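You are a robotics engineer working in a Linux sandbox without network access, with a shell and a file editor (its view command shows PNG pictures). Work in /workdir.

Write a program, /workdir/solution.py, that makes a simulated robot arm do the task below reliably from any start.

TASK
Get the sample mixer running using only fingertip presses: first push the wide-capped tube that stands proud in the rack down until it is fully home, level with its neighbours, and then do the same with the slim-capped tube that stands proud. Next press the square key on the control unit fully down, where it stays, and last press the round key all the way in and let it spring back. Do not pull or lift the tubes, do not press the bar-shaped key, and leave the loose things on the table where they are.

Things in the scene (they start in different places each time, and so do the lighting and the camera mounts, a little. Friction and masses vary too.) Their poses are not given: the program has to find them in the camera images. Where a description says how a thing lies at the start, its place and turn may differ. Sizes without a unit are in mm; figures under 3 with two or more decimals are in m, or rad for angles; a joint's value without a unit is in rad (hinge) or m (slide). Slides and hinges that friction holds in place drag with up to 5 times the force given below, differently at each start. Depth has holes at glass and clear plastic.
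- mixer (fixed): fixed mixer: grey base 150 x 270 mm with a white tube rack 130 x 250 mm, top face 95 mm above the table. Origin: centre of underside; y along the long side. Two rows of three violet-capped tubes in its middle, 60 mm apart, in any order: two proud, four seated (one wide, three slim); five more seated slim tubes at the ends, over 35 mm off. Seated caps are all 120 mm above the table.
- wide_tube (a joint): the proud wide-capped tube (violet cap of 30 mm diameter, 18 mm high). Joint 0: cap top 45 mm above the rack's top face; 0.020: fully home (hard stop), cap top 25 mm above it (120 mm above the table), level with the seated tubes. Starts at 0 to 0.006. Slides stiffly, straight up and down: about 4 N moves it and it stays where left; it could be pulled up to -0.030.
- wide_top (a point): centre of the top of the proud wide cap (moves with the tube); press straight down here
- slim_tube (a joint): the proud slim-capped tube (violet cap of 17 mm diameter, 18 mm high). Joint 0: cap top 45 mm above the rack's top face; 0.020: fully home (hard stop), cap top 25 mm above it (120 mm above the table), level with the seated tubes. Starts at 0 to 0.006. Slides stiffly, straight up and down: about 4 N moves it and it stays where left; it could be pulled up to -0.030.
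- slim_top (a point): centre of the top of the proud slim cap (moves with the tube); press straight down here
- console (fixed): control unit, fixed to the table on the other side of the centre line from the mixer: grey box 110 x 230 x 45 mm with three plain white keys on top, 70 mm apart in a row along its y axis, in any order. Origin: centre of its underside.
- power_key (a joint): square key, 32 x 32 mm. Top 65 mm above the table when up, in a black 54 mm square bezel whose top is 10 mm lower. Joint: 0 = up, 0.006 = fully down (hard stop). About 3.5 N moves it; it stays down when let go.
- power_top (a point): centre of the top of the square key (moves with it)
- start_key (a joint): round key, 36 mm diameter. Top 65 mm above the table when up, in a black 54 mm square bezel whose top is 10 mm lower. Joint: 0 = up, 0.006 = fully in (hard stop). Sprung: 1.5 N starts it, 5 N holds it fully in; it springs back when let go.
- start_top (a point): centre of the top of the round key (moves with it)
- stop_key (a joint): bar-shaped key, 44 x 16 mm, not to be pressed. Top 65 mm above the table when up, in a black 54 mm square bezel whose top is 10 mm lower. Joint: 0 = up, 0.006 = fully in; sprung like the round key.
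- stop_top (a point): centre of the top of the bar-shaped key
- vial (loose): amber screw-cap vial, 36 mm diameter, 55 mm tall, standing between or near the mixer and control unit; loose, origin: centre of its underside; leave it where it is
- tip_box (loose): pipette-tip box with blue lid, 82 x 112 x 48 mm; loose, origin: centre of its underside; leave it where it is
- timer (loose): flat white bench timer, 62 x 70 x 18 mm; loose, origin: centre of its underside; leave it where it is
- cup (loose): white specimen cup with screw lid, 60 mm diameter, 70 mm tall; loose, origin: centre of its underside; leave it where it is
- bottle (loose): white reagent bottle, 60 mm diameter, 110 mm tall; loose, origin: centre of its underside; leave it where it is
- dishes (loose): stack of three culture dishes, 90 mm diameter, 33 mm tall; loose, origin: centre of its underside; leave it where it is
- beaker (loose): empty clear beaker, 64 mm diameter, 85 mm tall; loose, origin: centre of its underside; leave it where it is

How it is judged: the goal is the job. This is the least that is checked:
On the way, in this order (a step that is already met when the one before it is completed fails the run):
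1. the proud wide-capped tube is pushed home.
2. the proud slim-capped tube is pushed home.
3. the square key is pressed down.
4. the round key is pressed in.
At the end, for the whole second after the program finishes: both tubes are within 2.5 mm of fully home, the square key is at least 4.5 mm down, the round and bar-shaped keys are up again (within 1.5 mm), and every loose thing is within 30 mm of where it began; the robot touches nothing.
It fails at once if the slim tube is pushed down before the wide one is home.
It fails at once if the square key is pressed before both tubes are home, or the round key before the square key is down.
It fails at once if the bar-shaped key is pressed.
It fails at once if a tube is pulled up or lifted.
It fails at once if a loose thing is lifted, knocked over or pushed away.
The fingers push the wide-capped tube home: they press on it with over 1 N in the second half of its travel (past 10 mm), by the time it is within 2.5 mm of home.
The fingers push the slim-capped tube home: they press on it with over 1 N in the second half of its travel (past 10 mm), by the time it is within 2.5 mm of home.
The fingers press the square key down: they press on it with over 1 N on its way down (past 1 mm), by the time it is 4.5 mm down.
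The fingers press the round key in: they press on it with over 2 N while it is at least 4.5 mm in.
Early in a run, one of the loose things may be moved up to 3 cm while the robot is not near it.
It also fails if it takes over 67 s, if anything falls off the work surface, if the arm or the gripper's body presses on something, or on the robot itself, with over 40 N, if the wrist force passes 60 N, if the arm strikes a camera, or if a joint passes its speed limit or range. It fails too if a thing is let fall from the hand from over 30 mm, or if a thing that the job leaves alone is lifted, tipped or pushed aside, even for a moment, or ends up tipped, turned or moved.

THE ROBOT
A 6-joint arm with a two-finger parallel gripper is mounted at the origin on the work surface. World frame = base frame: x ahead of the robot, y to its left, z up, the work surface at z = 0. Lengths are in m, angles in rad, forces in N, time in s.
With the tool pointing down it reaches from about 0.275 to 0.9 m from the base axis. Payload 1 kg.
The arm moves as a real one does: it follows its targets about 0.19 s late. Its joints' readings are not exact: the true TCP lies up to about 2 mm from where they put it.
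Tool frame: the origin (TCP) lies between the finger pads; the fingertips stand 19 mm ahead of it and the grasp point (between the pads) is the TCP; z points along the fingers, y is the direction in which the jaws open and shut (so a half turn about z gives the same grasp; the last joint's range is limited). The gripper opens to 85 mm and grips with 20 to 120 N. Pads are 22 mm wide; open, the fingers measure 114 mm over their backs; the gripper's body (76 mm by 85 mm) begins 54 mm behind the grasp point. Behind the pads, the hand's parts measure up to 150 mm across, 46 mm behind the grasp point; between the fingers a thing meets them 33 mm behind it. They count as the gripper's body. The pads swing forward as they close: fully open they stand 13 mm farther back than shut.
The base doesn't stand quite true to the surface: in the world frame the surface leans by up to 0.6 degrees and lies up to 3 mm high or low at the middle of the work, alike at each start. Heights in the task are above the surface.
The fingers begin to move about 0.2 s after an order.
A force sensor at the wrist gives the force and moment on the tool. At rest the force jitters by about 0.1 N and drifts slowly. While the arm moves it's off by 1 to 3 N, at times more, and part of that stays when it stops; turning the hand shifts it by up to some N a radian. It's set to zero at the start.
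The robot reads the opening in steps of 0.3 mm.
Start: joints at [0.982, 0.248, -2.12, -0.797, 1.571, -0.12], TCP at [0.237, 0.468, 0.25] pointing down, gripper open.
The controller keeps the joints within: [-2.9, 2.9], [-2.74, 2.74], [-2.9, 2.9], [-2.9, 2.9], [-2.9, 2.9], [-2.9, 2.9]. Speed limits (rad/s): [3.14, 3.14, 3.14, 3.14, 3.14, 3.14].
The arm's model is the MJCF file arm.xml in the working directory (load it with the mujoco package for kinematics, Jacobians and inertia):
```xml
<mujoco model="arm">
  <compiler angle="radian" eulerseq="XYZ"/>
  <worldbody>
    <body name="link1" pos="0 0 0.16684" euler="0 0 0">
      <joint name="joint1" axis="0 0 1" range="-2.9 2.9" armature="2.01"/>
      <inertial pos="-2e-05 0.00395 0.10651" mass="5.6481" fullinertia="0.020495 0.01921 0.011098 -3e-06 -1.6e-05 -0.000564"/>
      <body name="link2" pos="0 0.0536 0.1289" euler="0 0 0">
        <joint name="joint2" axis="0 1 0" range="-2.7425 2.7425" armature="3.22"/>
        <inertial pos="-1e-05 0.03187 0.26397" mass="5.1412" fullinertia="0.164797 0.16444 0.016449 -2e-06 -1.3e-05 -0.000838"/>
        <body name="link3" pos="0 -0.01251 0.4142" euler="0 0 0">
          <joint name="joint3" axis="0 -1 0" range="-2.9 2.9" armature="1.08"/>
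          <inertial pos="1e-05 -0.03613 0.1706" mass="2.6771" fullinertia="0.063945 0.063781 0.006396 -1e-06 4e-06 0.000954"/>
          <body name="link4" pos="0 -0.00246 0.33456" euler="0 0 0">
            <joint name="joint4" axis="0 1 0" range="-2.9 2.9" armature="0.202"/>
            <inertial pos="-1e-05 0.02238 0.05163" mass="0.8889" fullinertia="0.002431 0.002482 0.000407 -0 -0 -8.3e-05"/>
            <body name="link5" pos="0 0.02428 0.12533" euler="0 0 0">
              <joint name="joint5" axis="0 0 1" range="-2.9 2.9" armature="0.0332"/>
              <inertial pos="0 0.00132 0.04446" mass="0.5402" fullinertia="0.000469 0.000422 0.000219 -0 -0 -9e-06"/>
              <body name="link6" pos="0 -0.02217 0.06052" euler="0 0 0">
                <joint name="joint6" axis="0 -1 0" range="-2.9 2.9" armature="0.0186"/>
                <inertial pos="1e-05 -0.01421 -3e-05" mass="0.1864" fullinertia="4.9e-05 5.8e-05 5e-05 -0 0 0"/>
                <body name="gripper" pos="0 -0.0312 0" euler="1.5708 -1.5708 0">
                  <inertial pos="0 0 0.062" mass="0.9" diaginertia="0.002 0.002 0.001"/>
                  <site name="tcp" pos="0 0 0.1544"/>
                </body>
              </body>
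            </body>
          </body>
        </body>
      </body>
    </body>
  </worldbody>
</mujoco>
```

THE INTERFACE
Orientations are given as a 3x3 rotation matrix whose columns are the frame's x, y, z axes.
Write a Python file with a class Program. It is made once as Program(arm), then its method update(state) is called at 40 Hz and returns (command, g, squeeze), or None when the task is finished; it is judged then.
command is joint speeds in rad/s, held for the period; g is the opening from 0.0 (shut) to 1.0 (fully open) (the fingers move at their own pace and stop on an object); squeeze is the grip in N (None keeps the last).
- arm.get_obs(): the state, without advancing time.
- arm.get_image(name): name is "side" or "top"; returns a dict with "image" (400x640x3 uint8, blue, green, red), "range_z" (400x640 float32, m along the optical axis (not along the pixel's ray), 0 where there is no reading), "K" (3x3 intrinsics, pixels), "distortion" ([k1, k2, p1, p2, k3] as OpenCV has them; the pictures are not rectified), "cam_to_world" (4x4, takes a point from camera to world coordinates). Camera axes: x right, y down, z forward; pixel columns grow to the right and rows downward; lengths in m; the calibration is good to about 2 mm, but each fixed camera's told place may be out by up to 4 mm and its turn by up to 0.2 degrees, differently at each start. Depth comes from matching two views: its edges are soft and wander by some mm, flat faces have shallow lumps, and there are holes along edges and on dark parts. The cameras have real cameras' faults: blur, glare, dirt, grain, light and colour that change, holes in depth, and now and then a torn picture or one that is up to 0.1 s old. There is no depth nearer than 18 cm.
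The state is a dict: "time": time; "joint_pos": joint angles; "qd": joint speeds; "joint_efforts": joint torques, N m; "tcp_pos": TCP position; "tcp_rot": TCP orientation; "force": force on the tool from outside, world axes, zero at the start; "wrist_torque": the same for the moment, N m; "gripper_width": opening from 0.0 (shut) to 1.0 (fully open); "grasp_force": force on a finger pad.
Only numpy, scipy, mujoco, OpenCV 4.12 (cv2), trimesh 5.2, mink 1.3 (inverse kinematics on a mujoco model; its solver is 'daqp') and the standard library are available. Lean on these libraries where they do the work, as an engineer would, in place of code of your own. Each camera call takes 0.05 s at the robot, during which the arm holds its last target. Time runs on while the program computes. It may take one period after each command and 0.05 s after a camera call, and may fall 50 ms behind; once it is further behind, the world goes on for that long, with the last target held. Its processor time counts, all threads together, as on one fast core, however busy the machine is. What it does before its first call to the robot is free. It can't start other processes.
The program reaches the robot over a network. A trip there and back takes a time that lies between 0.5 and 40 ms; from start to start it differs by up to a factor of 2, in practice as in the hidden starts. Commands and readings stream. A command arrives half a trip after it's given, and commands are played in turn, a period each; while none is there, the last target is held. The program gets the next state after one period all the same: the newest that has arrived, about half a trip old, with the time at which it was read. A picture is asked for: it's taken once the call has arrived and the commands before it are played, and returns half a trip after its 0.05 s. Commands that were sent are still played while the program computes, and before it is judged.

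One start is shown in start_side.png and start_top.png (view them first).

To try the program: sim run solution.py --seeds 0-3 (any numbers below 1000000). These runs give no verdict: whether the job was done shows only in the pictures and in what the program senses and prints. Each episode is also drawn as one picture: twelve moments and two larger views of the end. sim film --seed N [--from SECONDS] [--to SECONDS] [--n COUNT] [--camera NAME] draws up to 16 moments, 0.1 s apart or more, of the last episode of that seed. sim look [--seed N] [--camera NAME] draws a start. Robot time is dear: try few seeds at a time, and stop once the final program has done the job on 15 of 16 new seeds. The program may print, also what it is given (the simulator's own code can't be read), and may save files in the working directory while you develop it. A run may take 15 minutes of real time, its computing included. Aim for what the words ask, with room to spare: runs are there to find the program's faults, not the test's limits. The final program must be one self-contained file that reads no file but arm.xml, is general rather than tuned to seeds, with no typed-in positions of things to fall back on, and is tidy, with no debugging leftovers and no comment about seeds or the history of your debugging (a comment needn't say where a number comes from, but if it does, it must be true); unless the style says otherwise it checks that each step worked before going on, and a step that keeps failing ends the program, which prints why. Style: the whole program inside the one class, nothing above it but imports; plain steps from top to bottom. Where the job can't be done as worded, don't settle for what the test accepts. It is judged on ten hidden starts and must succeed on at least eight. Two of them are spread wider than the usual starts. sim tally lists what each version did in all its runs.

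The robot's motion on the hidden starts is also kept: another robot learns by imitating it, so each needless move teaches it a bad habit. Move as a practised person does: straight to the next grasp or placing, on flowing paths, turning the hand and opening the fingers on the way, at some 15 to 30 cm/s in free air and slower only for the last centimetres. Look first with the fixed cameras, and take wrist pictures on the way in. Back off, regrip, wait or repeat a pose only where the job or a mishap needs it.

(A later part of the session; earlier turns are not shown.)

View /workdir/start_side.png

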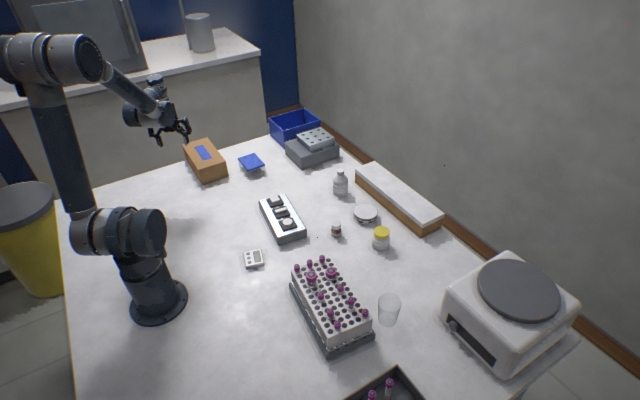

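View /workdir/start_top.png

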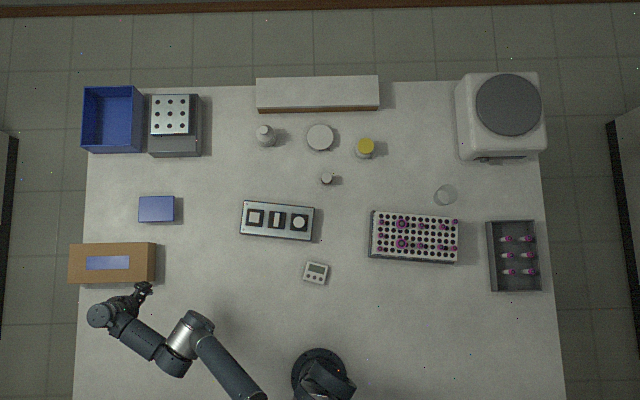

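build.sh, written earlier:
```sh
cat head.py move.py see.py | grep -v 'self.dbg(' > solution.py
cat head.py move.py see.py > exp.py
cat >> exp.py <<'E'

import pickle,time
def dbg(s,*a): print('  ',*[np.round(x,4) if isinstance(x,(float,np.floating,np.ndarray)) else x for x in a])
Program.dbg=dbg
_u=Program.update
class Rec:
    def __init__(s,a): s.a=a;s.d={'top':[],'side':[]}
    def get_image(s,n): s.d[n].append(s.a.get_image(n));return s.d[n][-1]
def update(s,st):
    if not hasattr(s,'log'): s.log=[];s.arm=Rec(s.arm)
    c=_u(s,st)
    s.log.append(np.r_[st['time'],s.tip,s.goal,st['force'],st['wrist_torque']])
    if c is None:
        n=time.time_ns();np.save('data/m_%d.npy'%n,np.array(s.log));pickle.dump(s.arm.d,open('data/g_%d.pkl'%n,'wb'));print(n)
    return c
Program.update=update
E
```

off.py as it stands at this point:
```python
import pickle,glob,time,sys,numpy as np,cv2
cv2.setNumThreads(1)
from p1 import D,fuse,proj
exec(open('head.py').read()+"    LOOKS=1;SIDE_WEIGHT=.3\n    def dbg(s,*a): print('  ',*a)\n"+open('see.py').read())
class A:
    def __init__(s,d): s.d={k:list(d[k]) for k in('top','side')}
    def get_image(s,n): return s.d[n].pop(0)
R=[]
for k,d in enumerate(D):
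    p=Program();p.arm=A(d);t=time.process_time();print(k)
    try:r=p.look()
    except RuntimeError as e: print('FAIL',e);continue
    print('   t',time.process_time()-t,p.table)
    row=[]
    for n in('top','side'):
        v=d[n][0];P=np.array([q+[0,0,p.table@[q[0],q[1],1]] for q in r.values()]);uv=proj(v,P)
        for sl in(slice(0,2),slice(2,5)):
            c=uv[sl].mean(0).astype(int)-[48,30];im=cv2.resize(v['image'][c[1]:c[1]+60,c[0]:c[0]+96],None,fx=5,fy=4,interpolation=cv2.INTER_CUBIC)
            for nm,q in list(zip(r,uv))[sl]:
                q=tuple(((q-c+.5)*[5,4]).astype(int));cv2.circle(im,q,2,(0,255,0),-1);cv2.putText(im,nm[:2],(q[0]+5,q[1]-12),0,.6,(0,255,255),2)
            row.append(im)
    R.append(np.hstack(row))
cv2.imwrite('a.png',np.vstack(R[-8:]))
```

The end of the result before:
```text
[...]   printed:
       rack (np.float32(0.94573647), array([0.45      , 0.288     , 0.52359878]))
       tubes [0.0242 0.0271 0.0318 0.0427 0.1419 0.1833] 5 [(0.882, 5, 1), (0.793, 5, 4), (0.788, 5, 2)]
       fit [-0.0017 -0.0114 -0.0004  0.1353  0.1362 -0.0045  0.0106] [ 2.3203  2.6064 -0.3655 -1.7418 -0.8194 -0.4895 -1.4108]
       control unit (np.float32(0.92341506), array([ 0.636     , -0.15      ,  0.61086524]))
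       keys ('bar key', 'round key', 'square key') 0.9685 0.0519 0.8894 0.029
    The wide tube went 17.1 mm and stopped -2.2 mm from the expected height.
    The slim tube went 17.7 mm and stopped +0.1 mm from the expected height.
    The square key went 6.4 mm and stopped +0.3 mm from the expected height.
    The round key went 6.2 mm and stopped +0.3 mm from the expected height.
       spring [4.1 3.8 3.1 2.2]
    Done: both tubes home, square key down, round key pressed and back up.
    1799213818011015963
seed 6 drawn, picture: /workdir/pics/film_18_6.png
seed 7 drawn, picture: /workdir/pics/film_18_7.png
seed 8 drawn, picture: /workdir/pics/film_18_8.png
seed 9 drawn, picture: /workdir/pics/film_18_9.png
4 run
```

```bash
cd /workdir; cat solution.py; sim run solution.py --seeds 100-107 | grep -v drawn
```

```text
import itertools

import cv2
import mujoco
import numpy as np
from scipy import ndimage
from scipy.optimize import least_squares


class Program:
    """Presses two tubes home and then two keys, with the tips of the shut fingers."""

    # The scene, in m; heights are above the table.
    RACK_SIZE, RACK_TOP = (0.130, 0.250), 0.095
    CAP_GRID = np.array([(x, y) for x in (-0.03, 0.03) for y in (-0.06, 0.0, 0.06)])
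    WIDE_RADIUS, SLIM_RADIUS, CAP_LENGTH = 0.015, 0.0085, 0.018
    SEATED_TOP, PROUD_TOP = 0.120, (0.134, 0.140)
    CONSOLE_SIZE, CONSOLE_TOP = (0.110, 0.230), 0.045
    KEY_PITCH, KEY_TOP, BEZEL_TOP, KEY_TRAVEL = 0.070, 0.065, 0.055, 0.006
    REACH = (0.275, 0.9)

    # The presses, in order: name, height when home, least travel to be felt (m),
    # and a force (N) above any drag or spring, which only the hard stop can give.
    PRESSES = (("wide tube", SEATED_TOP, 0.011, 26.0),
               ("slim tube", SEATED_TOP, 0.011, 26.0),
               ("square key", KEY_TOP - KEY_TRAVEL, 0.0045, 23.0),
               ("round key", KEY_TOP - KEY_TRAVEL, 0.003, 11.0))

    # The robot and its pace.
    START_JOINTS = np.array([0.982, 0.248, -2.12, -0.797, 1.571, -0.12])
    PERIOD, LAG = 0.025, 0.2
    FINGERTIP = 0.019                    # ahead of the TCP
    SQUEEZE = 40.0
    CRUISE, VERTICAL, APPROACH, CREEP = 0.27, 0.15, 0.025, 0.008
    CLEARANCE = 0.03
    TOUCH_FORCE = 2.0
    UP = np.array([0.0, 0.0, 1.0])

    SIDE_WEIGHT = 0.3                    # the side camera's say, beside the top one's
    LOOKS = 3

    def __init__(self, arm):
        cv2.setNumThreads(1)
        self.arm = arm
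        self.model = mujoco.MjModel.from_xml_path("arm.xml")
        self.data = mujoco.MjData(self.model)
        self.state = self.tip = None     # the latest reading, and the fingertips' position in it
        self.joints = self.goal = None   # the commanded joints and fingertip position
        self.table = None                # (a, b, c): the table's height is a x + b y + c
        self.side_offset = None          # the side camera's xy for the caps, less the top one's
        self.level_error = None          # how far the hard stops lie above where the cameras put them
        self.free_force = 0.0            # the force reading just before a touch
        self.felt = []                   # fingertip height and upward force, one per period
        self.steps = self.run()

    def update(self, state):
        self.state = state
        self.tip = state["tcp_pos"] + self.FINGERTIP * state["tcp_rot"][:, 2]
        return next(self.steps, None)

    # ------------------------------------------------------------------ the job

    def run(self):
        # At the start the joints read a little off the target that the controller holds.
        at_start = np.allclose(self.state["joint_pos"], self.START_JOINTS, atol=0.02)
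        self.joints = np.array(self.START_JOINTS if at_start else self.state["joint_pos"])
        self.goal = self.kinematics(self.joints)[0]
        try:
            tops = self.look()
            for name, home, travel, force in self.PRESSES:
                yield from self.press(name, tops[name], home, travel, force)
            yield from self.let_spring_back()
            print("Done: both tubes home, square key down, round key pressed and back up.")
        except RuntimeError as error:
            print("Stopped:", error)
            if self.felt:
                yield from self.follow([(self.goal + 2 * self.CLEARANCE * self.UP, self.VERTICAL)])

    def press(self, name, top, home, least_travel, force):
        """Presses one thing to its hard stop, and checks how far it went and where it ended."""
        table_height = self.table @ (top[0], top[1], 1)
        level = table_height + (self.level_error or 0.0)
        tolerance = 0.012 if self.level_error is None else 0.005
        first_touch = -np.inf
        # After a miss, aim where the side camera saw it, and then as far the other way.
        for attempt, lean in enumerate((0.0, 0.7, -0.7)):
            yield from self.go_over(top + np.r_[lean * self.side_offset, level])
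            touch = yield from self.push(top[2] - home, level + home, tolerance, force + 3 * attempt)
            if touch is None:
                outcome = "met no hard stop"
            else:
                first_touch = max(first_touch, touch)
                travel, error = first_touch - self.tip[2], self.tip[2] - level - home
                outcome = (f"went {travel * 1000:.1f} mm and stopped "
                           f"{error * 1000:+.1f} mm from the expected height")
                if travel > least_travel and abs(error) < tolerance:
                    print(f"The {name} {outcome}.")
                    self.level_error = self.tip[2] - table_height - home
                    return
            print(f"Try {attempt + 1} failed: the {name} {outcome}.")
        raise RuntimeError(f"could not press the {name} home")

    def push(self, travel, bottom, tolerance, force):
        """Pushes straight down until `force` is met; returns the height of first touch, or None."""
        self.free_force = np.median([f for _, f in self.felt[-6:]])
        touch, stop, speed = self.tip[2], bottom, self.APPROACH
        while self.tip[2] > bottom - tolerance and self.goal[2] > bottom - tolerance - 0.015:
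            load = self.state["force"][2] - self.free_force
            if load > force:
                return touch
            if load < self.TOUCH_FORCE:
                touch = self.tip[2]
            else:
                stop = touch - travel
            # The arm lags, so slow down ahead of the hard stop and as the force builds up.
            wanted = min((self.tip[2] - stop - 0.002) / (1.5 * self.LAG), 0.0015 * (force - load))
            speed += 0.4 * (np.clip(wanted, self.CREEP, self.APPROACH) - speed)
            yield self.command(self.goal - speed * self.PERIOD * self.UP)
        return None

    def let_spring_back(self):
        """Leaves the round key, feeling that it follows the fingers up."""
        bottom, since = self.tip[2], len(self.felt)
        yield from self.follow([(np.r_[self.goal[:2], bottom + self.KEY_TRAVEL], self.APPROACH),
                                (np.r_[self.goal[:2], bottom + 2 * self.CLEARANCE], self.VERTICAL)])
        loads = [f - self.free_force for z, f in self.felt[since:] if 0.001 < z - bottom < 0.005]
        if not loads or np.median(loads) < 1.0:
            raise RuntimeError("did not feel the round key spring back")

    # ------------------------------------------------------------------ moving

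    def go_over(self, top):
        """One flowing move to just above `top`, ending on the way down at the approach speed."""
        hover = top + self.CLEARANCE * self.UP
        legs, start = [], self.goal
        if self.felt:
            start = np.r_[start[:2], max(self.tip[2] + 1.2 * self.CLEARANCE, hover[2])]
            legs.append((start, self.VERTICAL))
        across = hover[:2] - start[:2]
        distance = np.linalg.norm(across)
        if distance > 0.15:
            # Swing wide if the straight line passes close to the robot's base.
            share = -start[:2] @ across / distance ** 2
            nearest = start[:2] + share * across
            widen = (self.REACH[0] + 0.04) / np.linalg.norm(nearest)
            if widen > 1 and 0.1 < share < 1 - 0.1 / distance:
                legs.append((np.r_[nearest * widen, start[2]], self.CRUISE))
            # Stay above the rack and the loose things until nearly there.
            height = max(hover[2] + 0.01, self.RACK_TOP + 2 * self.CLEARANCE)
            legs.append((np.r_[hover[:2] - 0.09 * across / distance, height], self.CRUISE))
        legs += [(hover, 0.8 * self.CRUISE),
                 (top + 0.014 * self.UP, 0.7 * self.VERTICAL),
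                 (top + 0.006 * self.UP, self.APPROACH)]
        yield from self.follow(legs, end_velocity=-self.APPROACH * self.UP)

    def follow(self, legs, end_velocity=(0, 0, 0)):
        """Moves the fingertips along (point, speed) legs, with the corners and speed changes rounded off."""
        points = np.array([self.goal] + [point for point, _ in legs])
        times = np.r_[0, np.cumsum(np.linalg.norm(np.diff(points, axis=0), axis=1) / [v for _, v in legs])]
        points, times = np.vstack([points, points[-1] + end_velocity]), np.r_[times, times[-1] + 1]
        blend = 9
        ticks = np.arange(-blend * self.PERIOD, times[-1], self.PERIOD)
        path = np.array([np.interp(ticks, times, axis) for axis in points.T]).T
        window = np.hanning(2 * blend + 1)
        path = ndimage.convolve1d(path, window / window.sum(), axis=0, mode="nearest")
        end = times[-2] + (0 if np.any(end_velocity) else blend * self.PERIOD)
        for point in path[ticks <= end][2:]:
            yield self.command(point)

    def kinematics(self, joints):
        """The fingertips' position, the direction they point in, and their Jacobian."""
        self.data.qpos[:] = joints
        mujoco.mj_kinematics(self.model, self.data)
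        mujoco.mj_comPos(self.model, self.data)
        tcp = self.data.site("tcp")
        direction = tcp.xmat.reshape(3, 3)[:, 2].copy()
        tip = tcp.xpos + self.FINGERTIP * direction
        jacobian = np.zeros((6, 6))
        mujoco.mj_jac(self.model, self.data, jacobian[:3], jacobian[3:], tip, self.model.body("gripper").id)
        return tip, direction, jacobian

    def command(self, goal):
        """One period's command that takes the shut fingers to `goal`, pointing down.

        The hand's turn about the vertical doesn't matter for a press, so the last joint stays still.
        """
        self.goal = goal
        self.felt.append((self.tip[2], self.state["force"][2]))
        joints = self.joints.copy()
        for _ in range(2):
            tip, direction, jacobian = self.kinematics(joints)
            error = np.r_[goal - tip, 0.2 * np.cross(direction, -self.UP)[:2]]
            joints[:5] += np.linalg.solve(jacobian[:5, :5], error)
        speeds = (joints - self.joints) / self.PERIOD
        speeds /= max(1.0, np.abs(speeds).max() / 2.0)
        self.joints += speeds * self.PERIOD
        return speeds, 0.0, self.SQUEEZE

    # ------------------------------------------------------------------ seeing

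    def look(self):
        """Finds the things to press; takes fresh pictures if the first leave doubt."""
        shots = {"top": [], "side": []}
        for _ in range(self.LOOKS):
            for _ in range(3):
                for name in shots:
                    shots[name].append(self.arm.get_image(name))
            top, side = self.make_view(shots["top"]), self.make_view(shots["side"])
            try:
                tubes, self.side_offset = self.find_tubes(top, side)
                keys = self.find_keys(top, side)
            except LookupError as error:
                doubt = error
                continue
            self.table = (top["table"] + side["table"]) / 2
            correction = self.SIDE_WEIGHT * self.side_offset
            return {name: np.r_[point[:2] + correction, point[2]]
                    for name, point in {**tubes, **keys}.items()}
        raise RuntimeError(str(doubt))

    def make_view(self, shots):
        """Merges one camera's shots and refers its heights to the table it sees."""
        K, distortion, pose = (shots[0][k] for k in ("K", "distortion", "cam_to_world"))
        image = np.sort([s["image"] for s in shots], axis=0)[len(shots) // 2]
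        depths = np.array([s["range_z"] for s in shots])
        depth = depths.sum(0) / np.maximum((depths > 0).sum(0), 1)

        rows, cols = np.nonzero(depth)
        pixels = np.c_[cols, rows].astype(float)[:, None]
        rays = cv2.undistortPoints(pixels, K, distortion)[:, 0]
        cloud = np.c_[rays, np.ones(len(rays))] * depth[rows, cols, None]
        cloud = cloud @ pose[:3, :3].T + pose[:3, 3]
        radius = np.hypot(cloud[:, 0], cloud[:, 1])
        cloud = cloud[(cloud[:, 0] > 0) & (radius > self.REACH[0] / 2) & (radius < self.REACH[1])]

        basis = np.c_[cloud[:, :2], np.ones(len(cloud))]
        table = np.zeros(3)
        for tolerance in (0.025, 0.012, 0.008):
            flat = np.abs(basis @ table - cloud[:, 2]) < tolerance
            table = np.linalg.lstsq(basis[flat], cloud[flat, 2], rcond=None)[0]
        cloud[:, 2] -= basis @ table
        level = np.eye(4)
        level[2, [0, 1, 3]] = -table
        return {"image": image.astype(np.float32), "K": K, "distortion": distortion,
                "pose": level @ pose, "cloud": cloud, "table": table}

    @staticmethod
    def place(pose, points):
        """Takes xy points from a frame (x, y, yaw) to the world."""
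        c, s = np.cos(pose[2]), np.sin(pose[2])
        return np.asarray(points) @ np.array([[c, s], [-s, c]]) + pose[:2]

    @staticmethod
    def mesh(half_x, half_y, step):
        """A centred grid of xy points; x runs along the first axis."""
        nx, ny = round(half_x / step), round(half_y / step)
        return np.moveaxis(np.mgrid[-nx:nx + 1, -ny:ny + 1], 0, -1) * step

    def rectify(self, view, pose, points, height):
        """The picture's colours at a grid of points on a level plane."""
        origin, down, right = self.place(pose, points[[0, 1, 0], [0, 0, 1]])
        to_world = np.array([[*(right - origin), 0, 0], [*(down - origin), 0, 0], [*origin, height, 1]]).T
        to_camera = (np.linalg.inv(view["pose"]) @ to_world)[:3]
        maps = cv2.initUndistortRectifyMap(view["K"], view["distortion"], np.linalg.inv(to_camera),
                                           np.eye(3), points.shape[1::-1], cv2.CV_32FC1)
        return cv2.remap(view["image"], *maps, cv2.INTER_CUBIC, borderMode=cv2.BORDER_REPLICATE)

    def find_box(self, view, size, low, high, name):
        """Rough (x, y, yaw) of the free-standing box whose top lies between two heights."""
        step, cloud = 0.006, view["cloud"]
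        corner = np.array([0.0, -self.REACH[1]])
        shape = (round(self.REACH[1] / step) + 1, round(2 * self.REACH[1] / step) + 1)
        cells = np.rint((cloud[:, :2] - corner) / step).astype(int)
        heights = np.zeros(shape, np.float32)
        np.maximum.at(heights, tuple(cells.T), np.float32(cloud[:, 2]))
        on_top = np.float32((heights > low) & (heights < high))
        raised = np.float32(heights > low)

        best, points = (-1.0, None), self.mesh(0.17, 0.17, step)
        for yaw in np.radians(np.arange(-90, 90, 5)):
            outside = (np.abs(self.place(np.array([0, 0, -yaw]), points)) - np.array(size) / 2).max(-1)
            body, border = np.float32(outside < 0), np.float32((outside > 0.004) & (outside < 0.025))
            score = (cv2.filter2D(on_top, -1, body / body.sum())
                     - cv2.filter2D(raised, -1, border / border.sum()))
            cell = np.unravel_index(score.argmax(), shape)
            if score[cell] > best[0]:
                best = (score[cell], np.r_[corner + np.array(cell) * step, yaw])
        if best[0] < 0.5:
            raise LookupError(f"cannot find the {name}")
        return best[1]

    @staticmethod
    def violet(colours):
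        """How violet each pixel is, once the prevailing light's tint is taken out."""
        white = np.percentile(colours[::3, ::3].reshape(-1, 3), 70, axis=0)
        blue, green, red = np.moveaxis(colours / white, -1, 0)
        excess = np.minimum((red + blue) / 2, np.minimum(red, blue) * 1.3) - green
        return np.float32(np.maximum(excess, 0) / np.sqrt(np.maximum(red, 0) + 0.2))

    def eye(self, view, pose):
        """The camera's xy in a frame (x, y, yaw), and its height."""
        camera = view["pose"][:3, 3]
        return self.place(np.array([0, 0, -pose[2]]), camera[:2] - pose[:2]), camera[2]

    def draw_caps(self, view, pose, points, caps):
        """How caps (x, y, top, radius in the frame `pose`) look, rectified at the seated height."""
        eye, eye_height = self.eye(view, pose)
        soft = 0.005
        picture = np.zeros(points.shape[:2])
        for *centre, top, radius in sorted(caps, key=lambda cap: -np.hypot(*(cap[:2] - eye))):
            head, foot = (eye + (centre - eye) * (eye_height - self.SEATED_TOP) / (eye_height - z)
                          for z in (top, top - self.CAP_LENGTH))
            low, high = np.minimum(head, foot) - radius - soft, np.maximum(head, foot) + radius + soft
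            patch = (slice(*np.searchsorted(points[:, 0, 0], (low[0], high[0]))),
                     slice(*np.searchsorted(points[0, :, 1], (low[1], high[1]))))
            offset, axis = points[patch] - head, foot - head
            along = np.clip(offset @ axis / (axis @ axis), 0, 1)[..., None]
            cover = np.clip((radius - np.linalg.norm(offset - along * axis, axis=-1)) / soft + 0.5, 0, 1)
            grey_centre = np.clip((0.55 * radius - np.linalg.norm(offset, axis=-1)) / soft + 0.5, 0, 1)
            picture[patch] += cover * (1 - 0.9 * grey_centre - picture[patch])
        return cv2.GaussianBlur(picture, (0, 0), 1.0)

    def find_tubes(self, top, side):
        """The proud caps' tops, and how far the side camera's view of them is from the top one's."""
        rack = self.find_box(top, self.RACK_SIZE, self.RACK_TOP - 0.017, self.PROUD_TOP[1] + 0.01, "rack")
        step = 0.002
        points = self.mesh(0.10, 0.16, step)
        seen = [self.violet(self.rectify(view, rack, points, self.SEATED_TOP)) for view in (top, side)]

        # From above: the grid of six caps, which two of them are wide, and the caps at the ends.
        blobs = ndimage.gaussian_filter(seen[0], 0.009 / step)
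        grids = np.array([(x, y, yaw) for x, y in self.mesh(0.016, 0.026, step).reshape(-1, 2)
                          for yaw in np.radians(np.arange(-8, 9))])
        turned = (self.CAP_GRID @ [1, 1j]) * np.exp(1j * grids[:, 2:])
        nodes = np.array([turned.real + grids[:, :1], turned.imag + grids[:, 1:2]])
        strength = ndimage.map_coordinates(blobs, (nodes - points[0, 0, :, None, None]) / step, order=1)
        best = np.log(strength + 1e-3).sum(1).argmax()
        grid, centres = grids[best], nodes[:, best].T
        rims = [seen[0][np.abs(np.linalg.norm(points - c, axis=-1) - self.WIDE_RADIUS) < 0.004].mean()
                for c in centres]
        slims, wides = np.split(np.argsort(rims), [4])
        radii = np.where(np.isin(range(6), wides), self.WIDE_RADIUS, self.SLIM_RADIUS)
        peaks = (blobs == ndimage.maximum_filter(blobs, 11)) & (blobs > 0.4 * np.median(strength[best]))
        ends = [np.r_[p, self.SEATED_TOP, self.SLIM_RADIUS] for p in points[peaks]
                if np.linalg.norm(centres - p, axis=1).min() > 0.028]

        def caps(grid, pair, tops, shift=(0, 0)):
            middle = np.c_[self.place(grid, self.CAP_GRID), np.full(6, self.SEATED_TOP), radii]
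            middle[list(pair), 2] = tops
            return np.vstack([middle, *ends]) + np.r_[shift, 0, 0]

        # From the side: which wide and which slim cap must be raised to explain the picture.
        margin, guess, trials = 10, np.mean(self.PROUD_TOP), []
        for pair in itertools.product(wides, slims):
            drawn = self.draw_caps(side, rack, points[margin:-margin, margin:-margin], caps(grid, pair, guess))
            match = cv2.matchTemplate(seen[1], np.float32(drawn), cv2.TM_CCOEFF_NORMED)
            shift = (np.array(np.unravel_index(match.argmax(), match.shape)) - margin) * step
            trials.append((match.max(), pair, shift))
        trials.sort(key=lambda trial: -trial[0])
        score, pair, shift = trials[0]
        if score < 0.6 or score - trials[1][0] < 0.005:
            raise LookupError("cannot tell which tubes stand proud")

        # Both views together: the grid's pose and the two heights.
        def misfit(p):
            errors = []
            for view, picture, offset in ((top, seen[0], (0, 0)), (side, seen[1], p[5:])):
                drawn = self.draw_caps(view, rack, points, caps(p[:3], pair, p[3:5], offset)).ravel()
                errors.append(drawn / np.linalg.norm(drawn) - picture.ravel() / np.linalg.norm(picture))
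            return np.concatenate(errors)

        start = np.r_[grid, guess, guess, shift]
        fit = least_squares(misfit, start, x_scale="jac", max_nfev=4).x
        tops = np.c_[self.place(rack, self.place(fit, self.CAP_GRID[list(pair)])),
                     np.clip(fit[3:5], *self.PROUD_TOP)]
        return {"wide tube": tops[0], "slim tube": tops[1]}, self.place(rack, fit[5:]) - rack[:2]

    def key_matches(self, view, pose, step, slack):
        """For each of the three places, each key shape's match as the row is shifted about."""
        shapes = {"square key": lambda p: np.abs(p).max(-1) - 0.016,
                  "round key": lambda p: np.linalg.norm(p, axis=-1) - 0.018,
                  "bar key": lambda p: (np.abs(p) - (0.022, 0.008)).max(-1)}
        half = 0.024
        window = self.mesh(half, half, step)
        row = self.mesh(half + slack, half + slack + self.KEY_PITCH, step)
        grey = self.rectify(view, pose, row, self.KEY_TOP).mean(-1)
        eye, eye_height = self.eye(view, pose)
        foot = eye * (self.KEY_TOP - self.BEZEL_TOP) / (eye_height - self.BEZEL_TOP)
        matches, pitch = {}, round(self.KEY_PITCH / step)
        for name, distance in shapes.items():
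            layers = [np.clip(0.5 - distance(window - f * foot) / 0.004, 0, 1) for f in (0, 0.5, 1)]
            drawn = np.float32(layers[0] + np.max(layers, axis=0)) / 2
            match = cv2.matchTemplate(grey, drawn, cv2.TM_CCOEFF_NORMED)
            matches[name] = [match[:, i * pitch:i * pitch + len(match)] for i in range(3)]
        return {order: sum(matches[name][i] for i, name in enumerate(order)) / 3
                for order in itertools.permutations(shapes)}

    def find_keys(self, top, side):
        """The tops of the three keys, told apart by their outlines."""
        pose = self.find_box(top, self.CONSOLE_SIZE, self.CONSOLE_TOP - 0.013, self.KEY_TOP + 0.01,
                             "control unit")
        step, slack = 0.001, 0.018
        poses = [pose + (0, 0, turn) for turn in np.radians(np.arange(-6, 7, 1.5))]
        pose, above = max(((p, self.key_matches(top, p, step, slack)) for p in poses),
                          key=lambda trial: max(m.max() for m in trial[1].values()))
        aside = self.key_matches(side, pose, step, slack)
        scores = {order: above[order].max() + self.SIDE_WEIGHT * aside[order].max() for order in above}
        order, runner_up = sorted(scores, key=scores.get, reverse=True)[:2]
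        if above[order].max() < 0.6 or scores[order] - scores[runner_up] < 0.01:
            raise LookupError("cannot tell the keys apart")
        shift = np.array(np.unravel_index(above[order].argmax(), above[order].shape)) * step - slack
        return {name: np.r_[self.place(pose, shift + (0, (i - 1) * self.KEY_PITCH)), self.KEY_TOP]
                for i, name in enumerate(order)}
seed 100: ran (17.53 s, 0.67 s of it while the program computed)
  peaks (forces smoothed over 0.04 s; joint_speed as a share of its limit): {'wrist_N': 38.89, 'joint_speed': 0.18}
  printed:
    The wide tube went 19.7 mm and stopped +5.4 mm from the expected height.
    The slim tube went 17.2 mm and stopped -0.1 mm from the expected height.
    The square key went 6.5 mm and stopped +0.4 mm from the expected height.
    The round key went 5.9 mm and stopped +0.3 mm from the expected height.
    Done: both tubes home, square key down, round key pressed and back up.
seed 101: ran (16.99 s, 0.66 s of it while the program computed)
  peaks (forces smoothed over 0.04 s; joint_speed as a share of its limit): {'wrist_N': 39.79, 'joint_speed': 0.16}
  printed:
    The wide tube went 15.3 mm and stopped +5.5 mm from the expected height.
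    The slim tube went 15.1 mm and stopped +0.0 mm from the expected height.
    The square key went 6.7 mm and stopped -0.7 mm from the expected height.
    The round key went 5.0 mm and stopped +0.2 mm from the expected height.
    Done: both tubes home, square key down, round key pressed and back up.
seed 102: ran (19.05 s, 0.66 s of it while the program computed)
  peaks (forces smoothed over 0.04 s; joint_speed as a share of its limit): {'wrist_N': 38.74, 'joint_speed': 0.22}
  printed:
    The wide tube went 17.8 mm and stopped -3.6 mm from the expected height.
    The slim tube went 20.0 mm and stopped +0.4 mm from the expected height.
    The square key went 6.4 mm and stopped -0.8 mm from the expected height.
    The round key went 5.1 mm and stopped +0.3 mm from the expected height.
    Done: both tubes home, square key down, round key pressed and back up.
seed 103: ran (17.57 s, 0.66 s of it while the program computed)
  peaks (forces smoothed over 0.04 s; joint_speed as a share of its limit): {'wrist_N': 38.08, 'joint_speed': 0.17}
  printed:
    The wide tube went 19.5 mm and stopped -6.8 mm from the expected height.
    The slim tube went 18.0 mm and stopped -0.4 mm from the expected height.
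    The square key went 6.8 mm and stopped +1.6 mm from the expected height.
    The round key went 6.5 mm and stopped +0.4 mm from the expected height.
    Done: both tubes home, square key down, round key pressed and back up.
seed 104: ran (17.79 s, 0.6 s of it while the program computed)
  peaks (forces smoothed over 0.04 s; joint_speed as a share of its limit): {'wrist_N': 38.49, 'joint_speed': 0.21}
  printed:
    The wide tube went 18.0 mm and stopped +1.8 mm from the expected height.
    The slim tube went 18.4 mm and stopped -0.2 mm from the expected height.
    The square key went 6.4 mm and stopped +0.4 mm from the expected height.
    The round key went 5.8 mm and stopped +0.1 mm from the expected height.
    Done: both tubes home, square key down, round key pressed and back up.
seed 105: ran (19.05 s, 0.62 s of it while the program computed)
  peaks (forces smoothed over 0.04 s; joint_speed as a share of its limit): {'wrist_N': 39.59, 'joint_speed': 0.21}
  printed:
    The wide tube went 20.6 mm and stopped +4.0 mm from the expected height.
    The slim tube went 20.7 mm and stopped +0.1 mm from the expected height.
    The square key went 6.6 mm and stopped -0.6 mm from the expected height.
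    The round key went 5.9 mm and stopped +0.4 mm from the expected height.
    Done: both tubes home, square key down, round key pressed and back up.
seed 106: ran (17.0 s, 0.62 s of it while the program computed)
  peaks (forces smoothed over 0.04 s; joint_speed as a share of its limit): {'wrist_N': 38.78, 'joint_speed': 0.18}
  printed:
    The wide tube went 18.8 mm and stopped -1.1 mm from the expected height.
    The slim tube went 17.6 mm and stopped +0.0 mm from the expected height.
    The square key went 6.7 mm and stopped -0.3 mm from the expected height.
    The round key went 5.8 mm and stopped +0.1 mm from the expected height.
    Done: both tubes home, square key down, round key pressed and back up.
seed 107: ran (17.75 s, 0.58 s of it while the program computed)
  peaks (forces smoothed over 0.04 s; joint_speed as a share of its limit): {'wrist_N': 37.41, 'joint_speed': 0.21}
  printed:
    The wide tube went 17.7 mm and stopped -0.5 mm from the expected height.
    The slim tube went 15.2 mm and stopped -0.1 mm from the expected height.
    The square key went 6.5 mm and stopped +1.3 mm from the expected height.
    The round key went 5.8 mm and stopped +0.3 mm from the expected height.
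    Done: both tubes home, square key down, round key pressed and back up.
8 run
```

```bash
cd /workdir; sim run solution.py --seeds 108-115; sim tally
```

```text
seed 108: ran (18.59 s, 0.66 s of it while the program computed)
  peaks (forces smoothed over 0.04 s; joint_speed as a share of its limit): {'wrist_N': 38.82, 'joint_speed': 0.2}
  printed:
    The wide tube went 20.2 mm and stopped -6.5 mm from the expected height.
    The slim tube went 16.9 mm and stopped +0.1 mm from the expected height.
    The square key went 6.7 mm and stopped -0.7 mm from the expected height.
    The round key went 6.4 mm and stopped +0.0 mm from the expected height.
    Done: both tubes home, square key down, round key pressed and back up.
seed 109: ran (17.07 s, 0.66 s of it while the program computed)
  peaks (forces smoothed over 0.04 s; joint_speed as a share of its limit): {'wrist_N': 38.94, 'joint_speed': 0.15}
  printed:
    The wide tube went 19.6 mm and stopped -1.9 mm from the expected height.
    The slim tube went 15.4 mm and stopped -0.2 mm from the expected height.
    The square key went 6.4 mm and stopped -0.3 mm from the expected height.
    The round key went 5.5 mm and stopped +0.3 mm from the expected height.
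    Done: both tubes home, square key down, round key pressed and back up.
seed 110: ran (17.06 s, 0.68 s of it while the program computed)
  peaks (forces smoothed over 0.04 s; joint_speed as a share of its limit): {'wrist_N': 39.27, 'joint_speed': 0.19}
  printed:
    The wide tube went 19.4 mm and stopped -2.0 mm from the expected height.
    The slim tube went 18.0 mm and stopped -0.1 mm from the expected height.
    The square key went 6.6 mm and stopped -1.2 mm from the expected height.
    The round key went 5.5 mm and stopped +0.5 mm from the expected height.
    Done: both tubes home, square key down, round key pressed and back up.
seed 111: ran (18.29 s, 0.65 s of it while the program computed)
  peaks (forces smoothed over 0.04 s; joint_speed as a share of its limit): {'wrist_N': 38.96, 'joint_speed': 0.24}
  printed:
    The wide tube went 17.0 mm and stopped -6.1 mm from the expected height.
    The slim tube went 16.9 mm and stopped +0.2 mm from the expected height.
    The square key went 6.4 mm and stopped -0.3 mm from the expected height.
    The round key went 6.0 mm and stopped +0.0 mm from the expected height.
    Done: both tubes home, square key down, round key pressed and back up.
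seed 112: ran (18.32 s, 0.67 s of it while the program computed)
  peaks (forces smoothed over 0.04 s; joint_speed as a share of its limit): {'wrist_N': 38.24, 'joint_speed': 0.22}
  printed:
    The wide tube went 19.1 mm and stopped -0.7 mm from the expected height.
    The slim tube went 16.0 mm and stopped +0.3 mm from the expected height.
    The square key went 6.6 mm and stopped -0.4 mm from the expected height.
    The round key went 4.4 mm and stopped +0.2 mm from the expected height.
    Done: both tubes home, square key down, round key pressed and back up.
seed 113: ran (17.74 s, 0.66 s of it while the program computed)
  peaks (forces smoothed over 0.04 s; joint_speed as a share of its limit): {'wrist_N': 38.32, 'joint_speed': 0.22}
  printed:
    The wide tube went 18.2 mm and stopped +2.5 mm from the expected height.
    The slim tube went 15.3 mm and stopped -0.0 mm from the expected height.
    The square key went 6.3 mm and stopped -0.1 mm from the expected height.
    The round key went 5.4 mm and stopped +0.2 mm from the expected height.
    Done: both tubes home, square key down, round key pressed and back up.
seed 114: ran (17.13 s, 0.7 s of it while the program computed)
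  peaks (forces smoothed over 0.04 s; joint_speed as a share of its limit): {'wrist_N': 38.95, 'joint_speed': 0.16}
  printed:
    The wide tube went 18.8 mm and stopped -2.7 mm from the expected height.
    The slim tube went 18.1 mm and stopped +0.0 mm from the expected height.
    The square key went 6.6 mm and stopped -0.4 mm from the expected height.
    The round key went 5.8 mm and stopped +0.2 mm from the expected height.
    Done: both tubes home, square key down, round key pressed and back up.
seed 115: ran (17.04 s, 0.68 s of it while the program computed)
  peaks (forces smoothed over 0.04 s; joint_speed as a share of its limit): {'wrist_N': 39.39, 'joint_speed': 0.16}
  printed:
    The wide tube went 15.0 mm and stopped -10.4 mm from the expected height.
    The slim tube went 15.5 mm and stopped +0.1 mm from the expected height.
    The square key went 6.4 mm and stopped -0.5 mm from the expected height.
    The round key went 5.8 mm and stopped +0.0 mm from the expected height.
    Done: both tubes home, square key down, round key pressed and back up.
seed 108 drawn, picture: /workdir/pics/film_34_108.png
seed 109 drawn, picture: /workdir/pics/film_34_109.png
seed 110 drawn, picture: /workdir/pics/film_34_110.png
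seed 111 drawn, picture: /workdir/pics/film_34_111.png
seed 112 drawn, picture: /workdir/pics/film_34_112.png
seed 113 drawn, picture: /workdir/pics/film_34_113.png
seed 114 drawn, picture: /workdir/pics/film_34_114.png
seed 115 drawn, picture: /workdir/pics/film_34_115.png
8 run
version 1, grab.py: 8 runs, on seeds 0-7; peak wrist force 0 N, highest fall 0 mm, largest shift of a thing to be left alone 0 mm
version 2, exp.py: 2 runs, on seeds 0-1; peak wrist force 38 N, highest fall 0 mm, largest shift of a thing to be left alone 0 mm
version 3, exp.py: 3 runs, on seeds 2-4; peak wrist force 38 N, highest fall 0 mm, largest shift of a thing to be left alone 0 mm
version 4, fault.py: 1 runs, on seeds 5; peak wrist force 41 N, highest fall 0 mm, largest shift of a thing to be left alone 0 mm
version 5, exp.py: 4 runs, on seeds 6-9; peak wrist force 39 N, highest fall 0 mm, largest shift of a thing to be left alone 0 mm
version 6, solution.py as it stands: 16 runs, on seeds 100-115; peak wrist force 40 N, highest fall 0 mm, largest shift of a thing to be left alone 0 mm
```

View /workdir/pics/film_34_115.png

```bash
cd /workdir; cp see.py see_old.py; python - <<'E'
s=open('see.py').read()
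s=s.replace('''        cloud[:, 2] -= basis @ table
''','''        cloud[:, 2] -= basis @ table
        # Depth gives the table's lean well, but its height can be further out than the table ever is.
        middle = table @ (np.mean(self.REACH), 0, 1)
        table[2] += np.clip(middle, -self.TABLE_OFFSET, self.TABLE_OFFSET) - middle
''');open('see.py','w').write(s)
s=open('head.py').read().replace("    REACH = (0.275, 0.9)\n","    REACH = (0.275, 0.9)\n    TABLE_OFFSET = 0.003                 # the most the table's middle lies above or below z = 0\n");open('head.py','w').write(s)
E
cat > cmp.py <<'E'
import glob,pickle,numpy as np,os
np.set_printoptions(precision=1,suppress=True)
class A:
    def __init__(s,d): s.d={k:list(d[k]) for k in('top','side')}
    def get_image(s,n): return s.d[n].pop(0)
P=[]
for f in('see_old.py','see.py'):
    g={};exec(open('head.py').read()+"    LOOKS=1;SIDE_WEIGHT=.3\n    def dbg(s,*a): pass\n"+open(f).read(),g);P.append(g['Program'])
for f in sorted(glob.glob('data/g*')):
    m=f.replace('g_','m_').replace('pkl','npy')
    if not os.path.exists(m): continue
    L=np.load(m);z=L[np.argmax(L[:,9]>25),3];o=[]
    for C in P:
        p=C();p.arm=A(pickle.load(open(f,'rb')));r=p.look();w=r['wide tube']
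        o.append((p.side_offset*1e3,round((z-.12-p.table@[*w[:2],1])*1e3,1),w[:2]*1e3))
    print(o[0][:2],o[1][:2],o[1][2]-o[0][2])
E
python cmp.py
```

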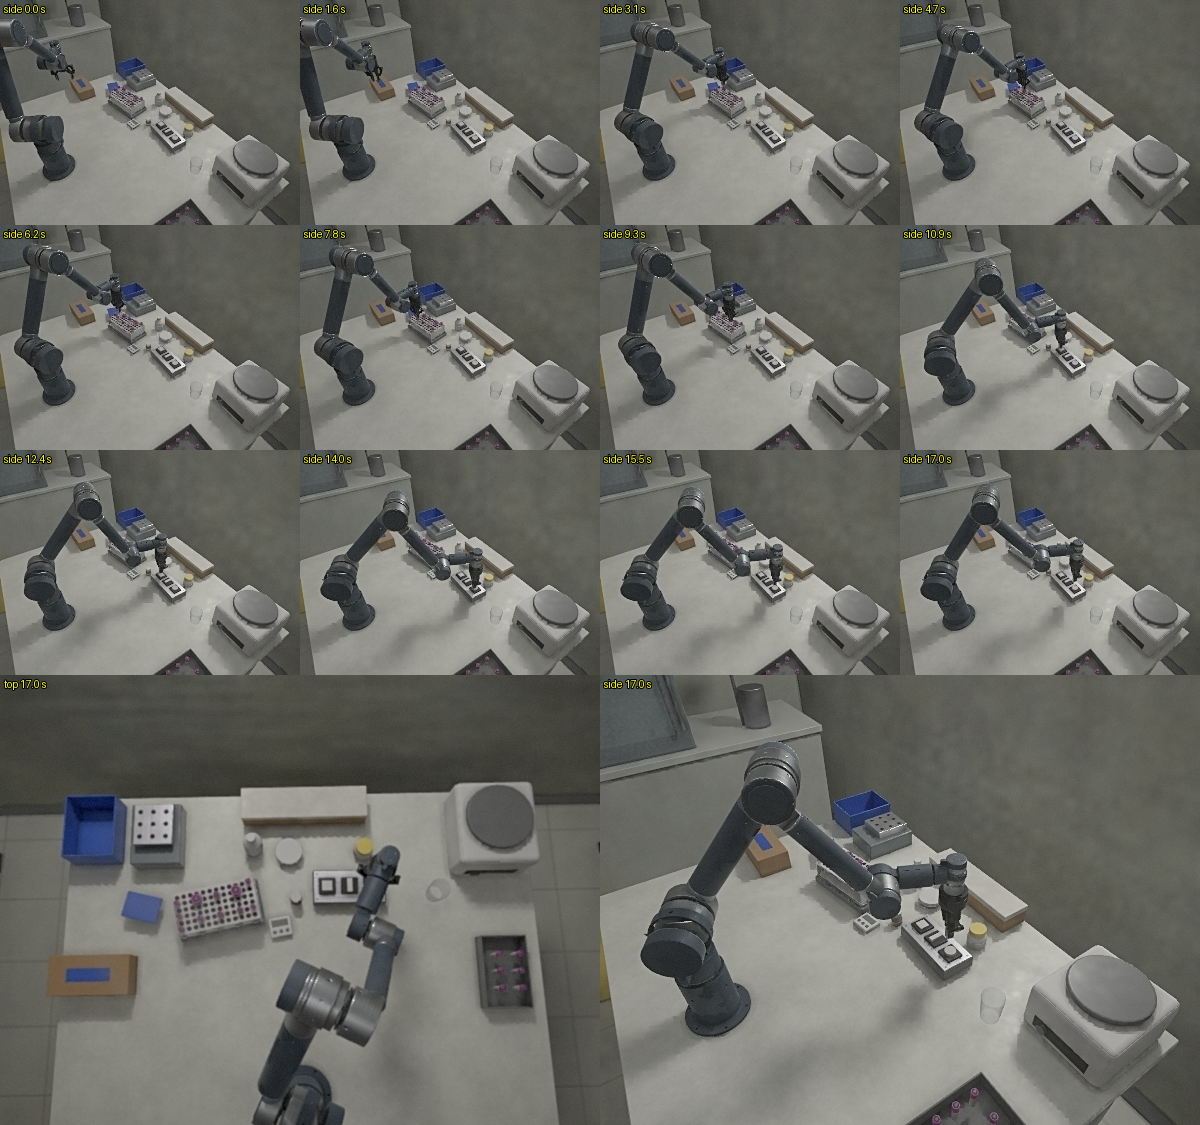

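```text
(array([-3.5, -4.9]), np.float64(-3.7)) (array([-2.4, -2.6]), np.float64(-2.4)) [0.5 0.8]
(array([-2.9, -0.8]), np.float64(-5.3)) (array([-1.7,  2.3]), np.float64(-1.9)) [0.6 0.3]
(array([3.6, 4. ]), np.float64(3.2)) (array([3.6, 4. ]), np.float64(3.2)) [-0. -0.]
(array([1.5, 3.8]), np.float64(-4.8)) (array([1.1, 3.7]), np.float64(-2.3)) [0.7 0.5]
(array([-2.3,  4.5]), np.float64(1.3)) (array([-2. ,  4.3]), np.float64(1.2)) [-0.1 -0. ]
(array([3.9, 2.2]), np.float64(-5.0)) (array([3.2, 3.3]), np.float64(-2.7)) [ 0.4 -0.8]
(array([-9.2,  6.9]), np.float64(-2.2)) (array([-9.6,  6.3]), np.float64(-0.9)) [0.3 0.3]
(array([4.3, 3.6]), np.float64(2.9)) (array([ 0.9, -1.2]), np.float64(0.2)) [-1.  -1.5]
```

```bash
cd /workdir; sh build.sh; grep -n dbg solution.py; sim run solution.py --seeds 200-215 | grep -v -e drawn -e printed | sed 's/(forces smoothed.*limit)//;s/ from the expected height//'; sim tally | tail -1
```

```text
seed 200: ran (19.29 s, 0.68 s of it while the program computed)
  peaks : {'wrist_N': 38.53, 'joint_speed': 0.2}
    The wide tube went 15.9 mm and stopped -1.4 mm.
    The slim tube went 19.2 mm and stopped +0.1 mm.
    The square key went 6.6 mm and stopped -0.1 mm.
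    The round key went 5.8 mm and stopped +0.2 mm.
    Done: both tubes home, square key down, round key pressed and back up.
seed 201: ran (17.86 s, 0.68 s of it while the program computed)
  peaks : {'wrist_N': 39.25, 'joint_speed': 0.21}
    The wide tube went 20.0 mm and stopped -1.1 mm.
    The slim tube went 15.6 mm and stopped +0.1 mm.
    The square key went 6.8 mm and stopped -0.6 mm.
    The round key went 5.9 mm and stopped +0.2 mm.
    Done: both tubes home, square key down, round key pressed and back up.
seed 202: ran (18.24 s, 0.68 s of it while the program computed)
  peaks : {'wrist_N': 39.07, 'joint_speed': 0.25}
    The wide tube went 16.9 mm and stopped +0.1 mm.
    The slim tube went 17.9 mm and stopped +0.0 mm.
    The square key went 6.4 mm and stopped -0.9 mm.
    The round key went 6.2 mm and stopped +0.3 mm.
    Done: both tubes home, square key down, round key pressed and back up.
seed 203: ran (17.91 s, 0.67 s of it while the program computed)
  peaks : {'wrist_N': 38.75, 'joint_speed': 0.23}
    The wide tube went 18.3 mm and stopped +1.4 mm.
    The slim tube went 18.3 mm and stopped +0.1 mm.
    The square key went 6.6 mm and stopped -0.8 mm.
    The round key went 6.2 mm and stopped +0.3 mm.
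    Done: both tubes home, square key down, round key pressed and back up.
seed 204: ran (17.64 s, 0.71 s of it while the program computed)
  peaks : {'wrist_N': 37.94, 'joint_speed': 0.25}
    The wide tube went 16.9 mm and stopped +1.1 mm.
    The slim tube went 14.7 mm and stopped +0.1 mm.
    The square key went 6.4 mm and stopped -0.5 mm.
    The round key went 6.4 mm and stopped +0.3 mm.
    Done: both tubes home, square key down, round key pressed and back up.
seed 205: ran (17.38 s, 0.68 s of it while the program computed)
  peaks : {'wrist_N': 38.49, 'joint_speed': 0.24}
    The wide tube went 17.9 mm and stopped +2.5 mm.
    The slim tube went 15.3 mm and stopped -0.2 mm.
    The square key went 6.5 mm and stopped -0.6 mm.
    The round key went 5.8 mm and stopped +0.2 mm.
    Done: both tubes home, square key down, round key pressed and back up.
seed 206: ran (17.73 s, 0.67 s of it while the program computed)
  peaks : {'wrist_N': 39.04, 'joint_speed': 0.22}
    The wide tube went 18.7 mm and stopped +0.6 mm.
    The slim tube went 15.4 mm and stopped +0.1 mm.
    The square key went 6.8 mm and stopped +0.3 mm.
    The round key went 5.8 mm and stopped -0.0 mm.
    Done: both tubes home, square key down, round key pressed and back up.
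seed 207: ran (16.86 s, 0.64 s of it while the program computed)
  peaks : {'wrist_N': 38.21, 'joint_speed': 0.22}
    The wide tube went 19.7 mm and stopped +0.6 mm.
    The slim tube went 15.8 mm and stopped -0.2 mm.
    The square key went 6.4 mm and stopped -0.4 mm.
    The round key went 6.4 mm and stopped +0.0 mm.
    Done: both tubes home, square key down, round key pressed and back up.
seed 208: ran (17.56 s, 0.64 s of it while the program computed)
  peaks : {'wrist_N': 38.02, 'joint_speed': 0.21}
    The wide tube went 14.6 mm and stopped -2.6 mm.
    The slim tube went 19.3 mm and stopped -0.3 mm.
    The square key went 6.4 mm and stopped +0.2 mm.
    The round key went 6.3 mm and stopped +0.2 mm.
    Done: both tubes home, square key down, round key pressed and back up.
seed 209: ran (16.23 s, 0.67 s of it while the program computed)
  peaks : {'wrist_N': 39.03, 'joint_speed': 0.16}
    The wide tube went 18.5 mm and stopped +0.8 mm.
    The slim tube went 15.2 mm and stopped -0.3 mm.
    The square key went 6.5 mm and stopped -0.4 mm.
    The round key went 5.8 mm and stopped -0.1 mm.
    Done: both tubes home, square key down, round key pressed and back up.
seed 210: ran (16.17 s, 0.67 s of it while the program computed)
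  peaks : {'wrist_N': 38.17, 'joint_speed': 0.16}
    The wide tube went 16.2 mm and stopped +1.0 mm.
    The slim tube went 18.1 mm and stopped -0.1 mm.
    The square key went 6.4 mm and stopped -0.5 mm.
    The round key went 6.0 mm and stopped -0.1 mm.
    Done: both tubes home, square key down, round key pressed and back up.
seed 211: ran (18.28 s, 0.65 s of it while the program computed)
  peaks : {'wrist_N': 38.75, 'joint_speed': 0.22}
    The wide tube went 14.7 mm and stopped -2.5 mm.
    The slim tube went 15.5 mm and stopped -0.2 mm.
    The square key went 6.4 mm and stopped -0.2 mm.
    The round key went 5.9 mm and stopped +0.1 mm.
    Done: both tubes home, square key down, round key pressed and back up.
seed 212: ran (16.95 s, 0.69 s of it while the program computed)
  peaks : {'wrist_N': 39.2, 'joint_speed': 0.17}
    The wide tube went 19.3 mm and stopped +3.1 mm.
    The slim tube went 16.9 mm and stopped +0.1 mm.
    The square key went 6.4 mm and stopped -0.1 mm.
    The round key went 5.9 mm and stopped +0.3 mm.
    Done: both tubes home, square key down, round key pressed and back up.
seed 213: ran (17.32 s, 0.66 s of it while the program computed)
  peaks : {'wrist_N': 39.03, 'joint_speed': 0.19}
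    The wide tube went 15.9 mm and stopped +0.2 mm.
    The slim tube went 15.6 mm and stopped -0.1 mm.
    The square key went 6.3 mm and stopped -0.1 mm.
    The round key went 5.9 mm and stopped +0.3 mm.
    Done: both tubes home, square key down, round key pressed and back up.
seed 214: ran (17.87 s, 0.68 s of it while the program computed)
  peaks : {'wrist_N': 38.71, 'joint_speed': 0.21}
    The wide tube went 17.6 mm and stopped -2.0 mm.
    The slim tube went 17.4 mm and stopped -0.2 mm.
    The square key went 6.7 mm and stopped -0.1 mm.
    The round key went 6.3 mm and stopped +0.1 mm.
    Done: both tubes home, square key down, round key pressed and back up.
seed 215: ran (18.06 s, 0.68 s of it while the program computed)
  peaks : {'wrist_N': 37.54, 'joint_speed': 0.19}
    The wide tube went 20.1 mm and stopped -0.1 mm.
    The slim tube went 20.4 mm and stopped -0.1 mm.
    The square key went 6.4 mm and stopped +0.1 mm.
    The round key went 6.3 mm and stopped +0.2 mm.
    Done: both tubes home, square key down, round key pressed and back up.
16 run
version 7, solution.py as it stands: 16 runs, on seeds 200-215; peak wrist force 39 N, highest fall 0 mm, largest shift of a thing to be left alone 0 mm
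```

```bash
cd /workdir; rm -rf data __pycache__ a.png b.png c.png build.sh cmp.py exp.py fault.py grab.py head.py move.py off.py p1.py plot.py see.py see_old.py view.py; ls; python -c "import ast;ast.parse(open('solution.py').read())"; sim tally | tail -1
```

```text
arm.xml
pics
solution.py
start_side.png
start_top.png
version 7, solution.py as it stands: 16 runs, on seeds 200-215; peak wrist force 39 N, highest fall 0 mm, largest shift of a thing to be left alone 0 mm
```

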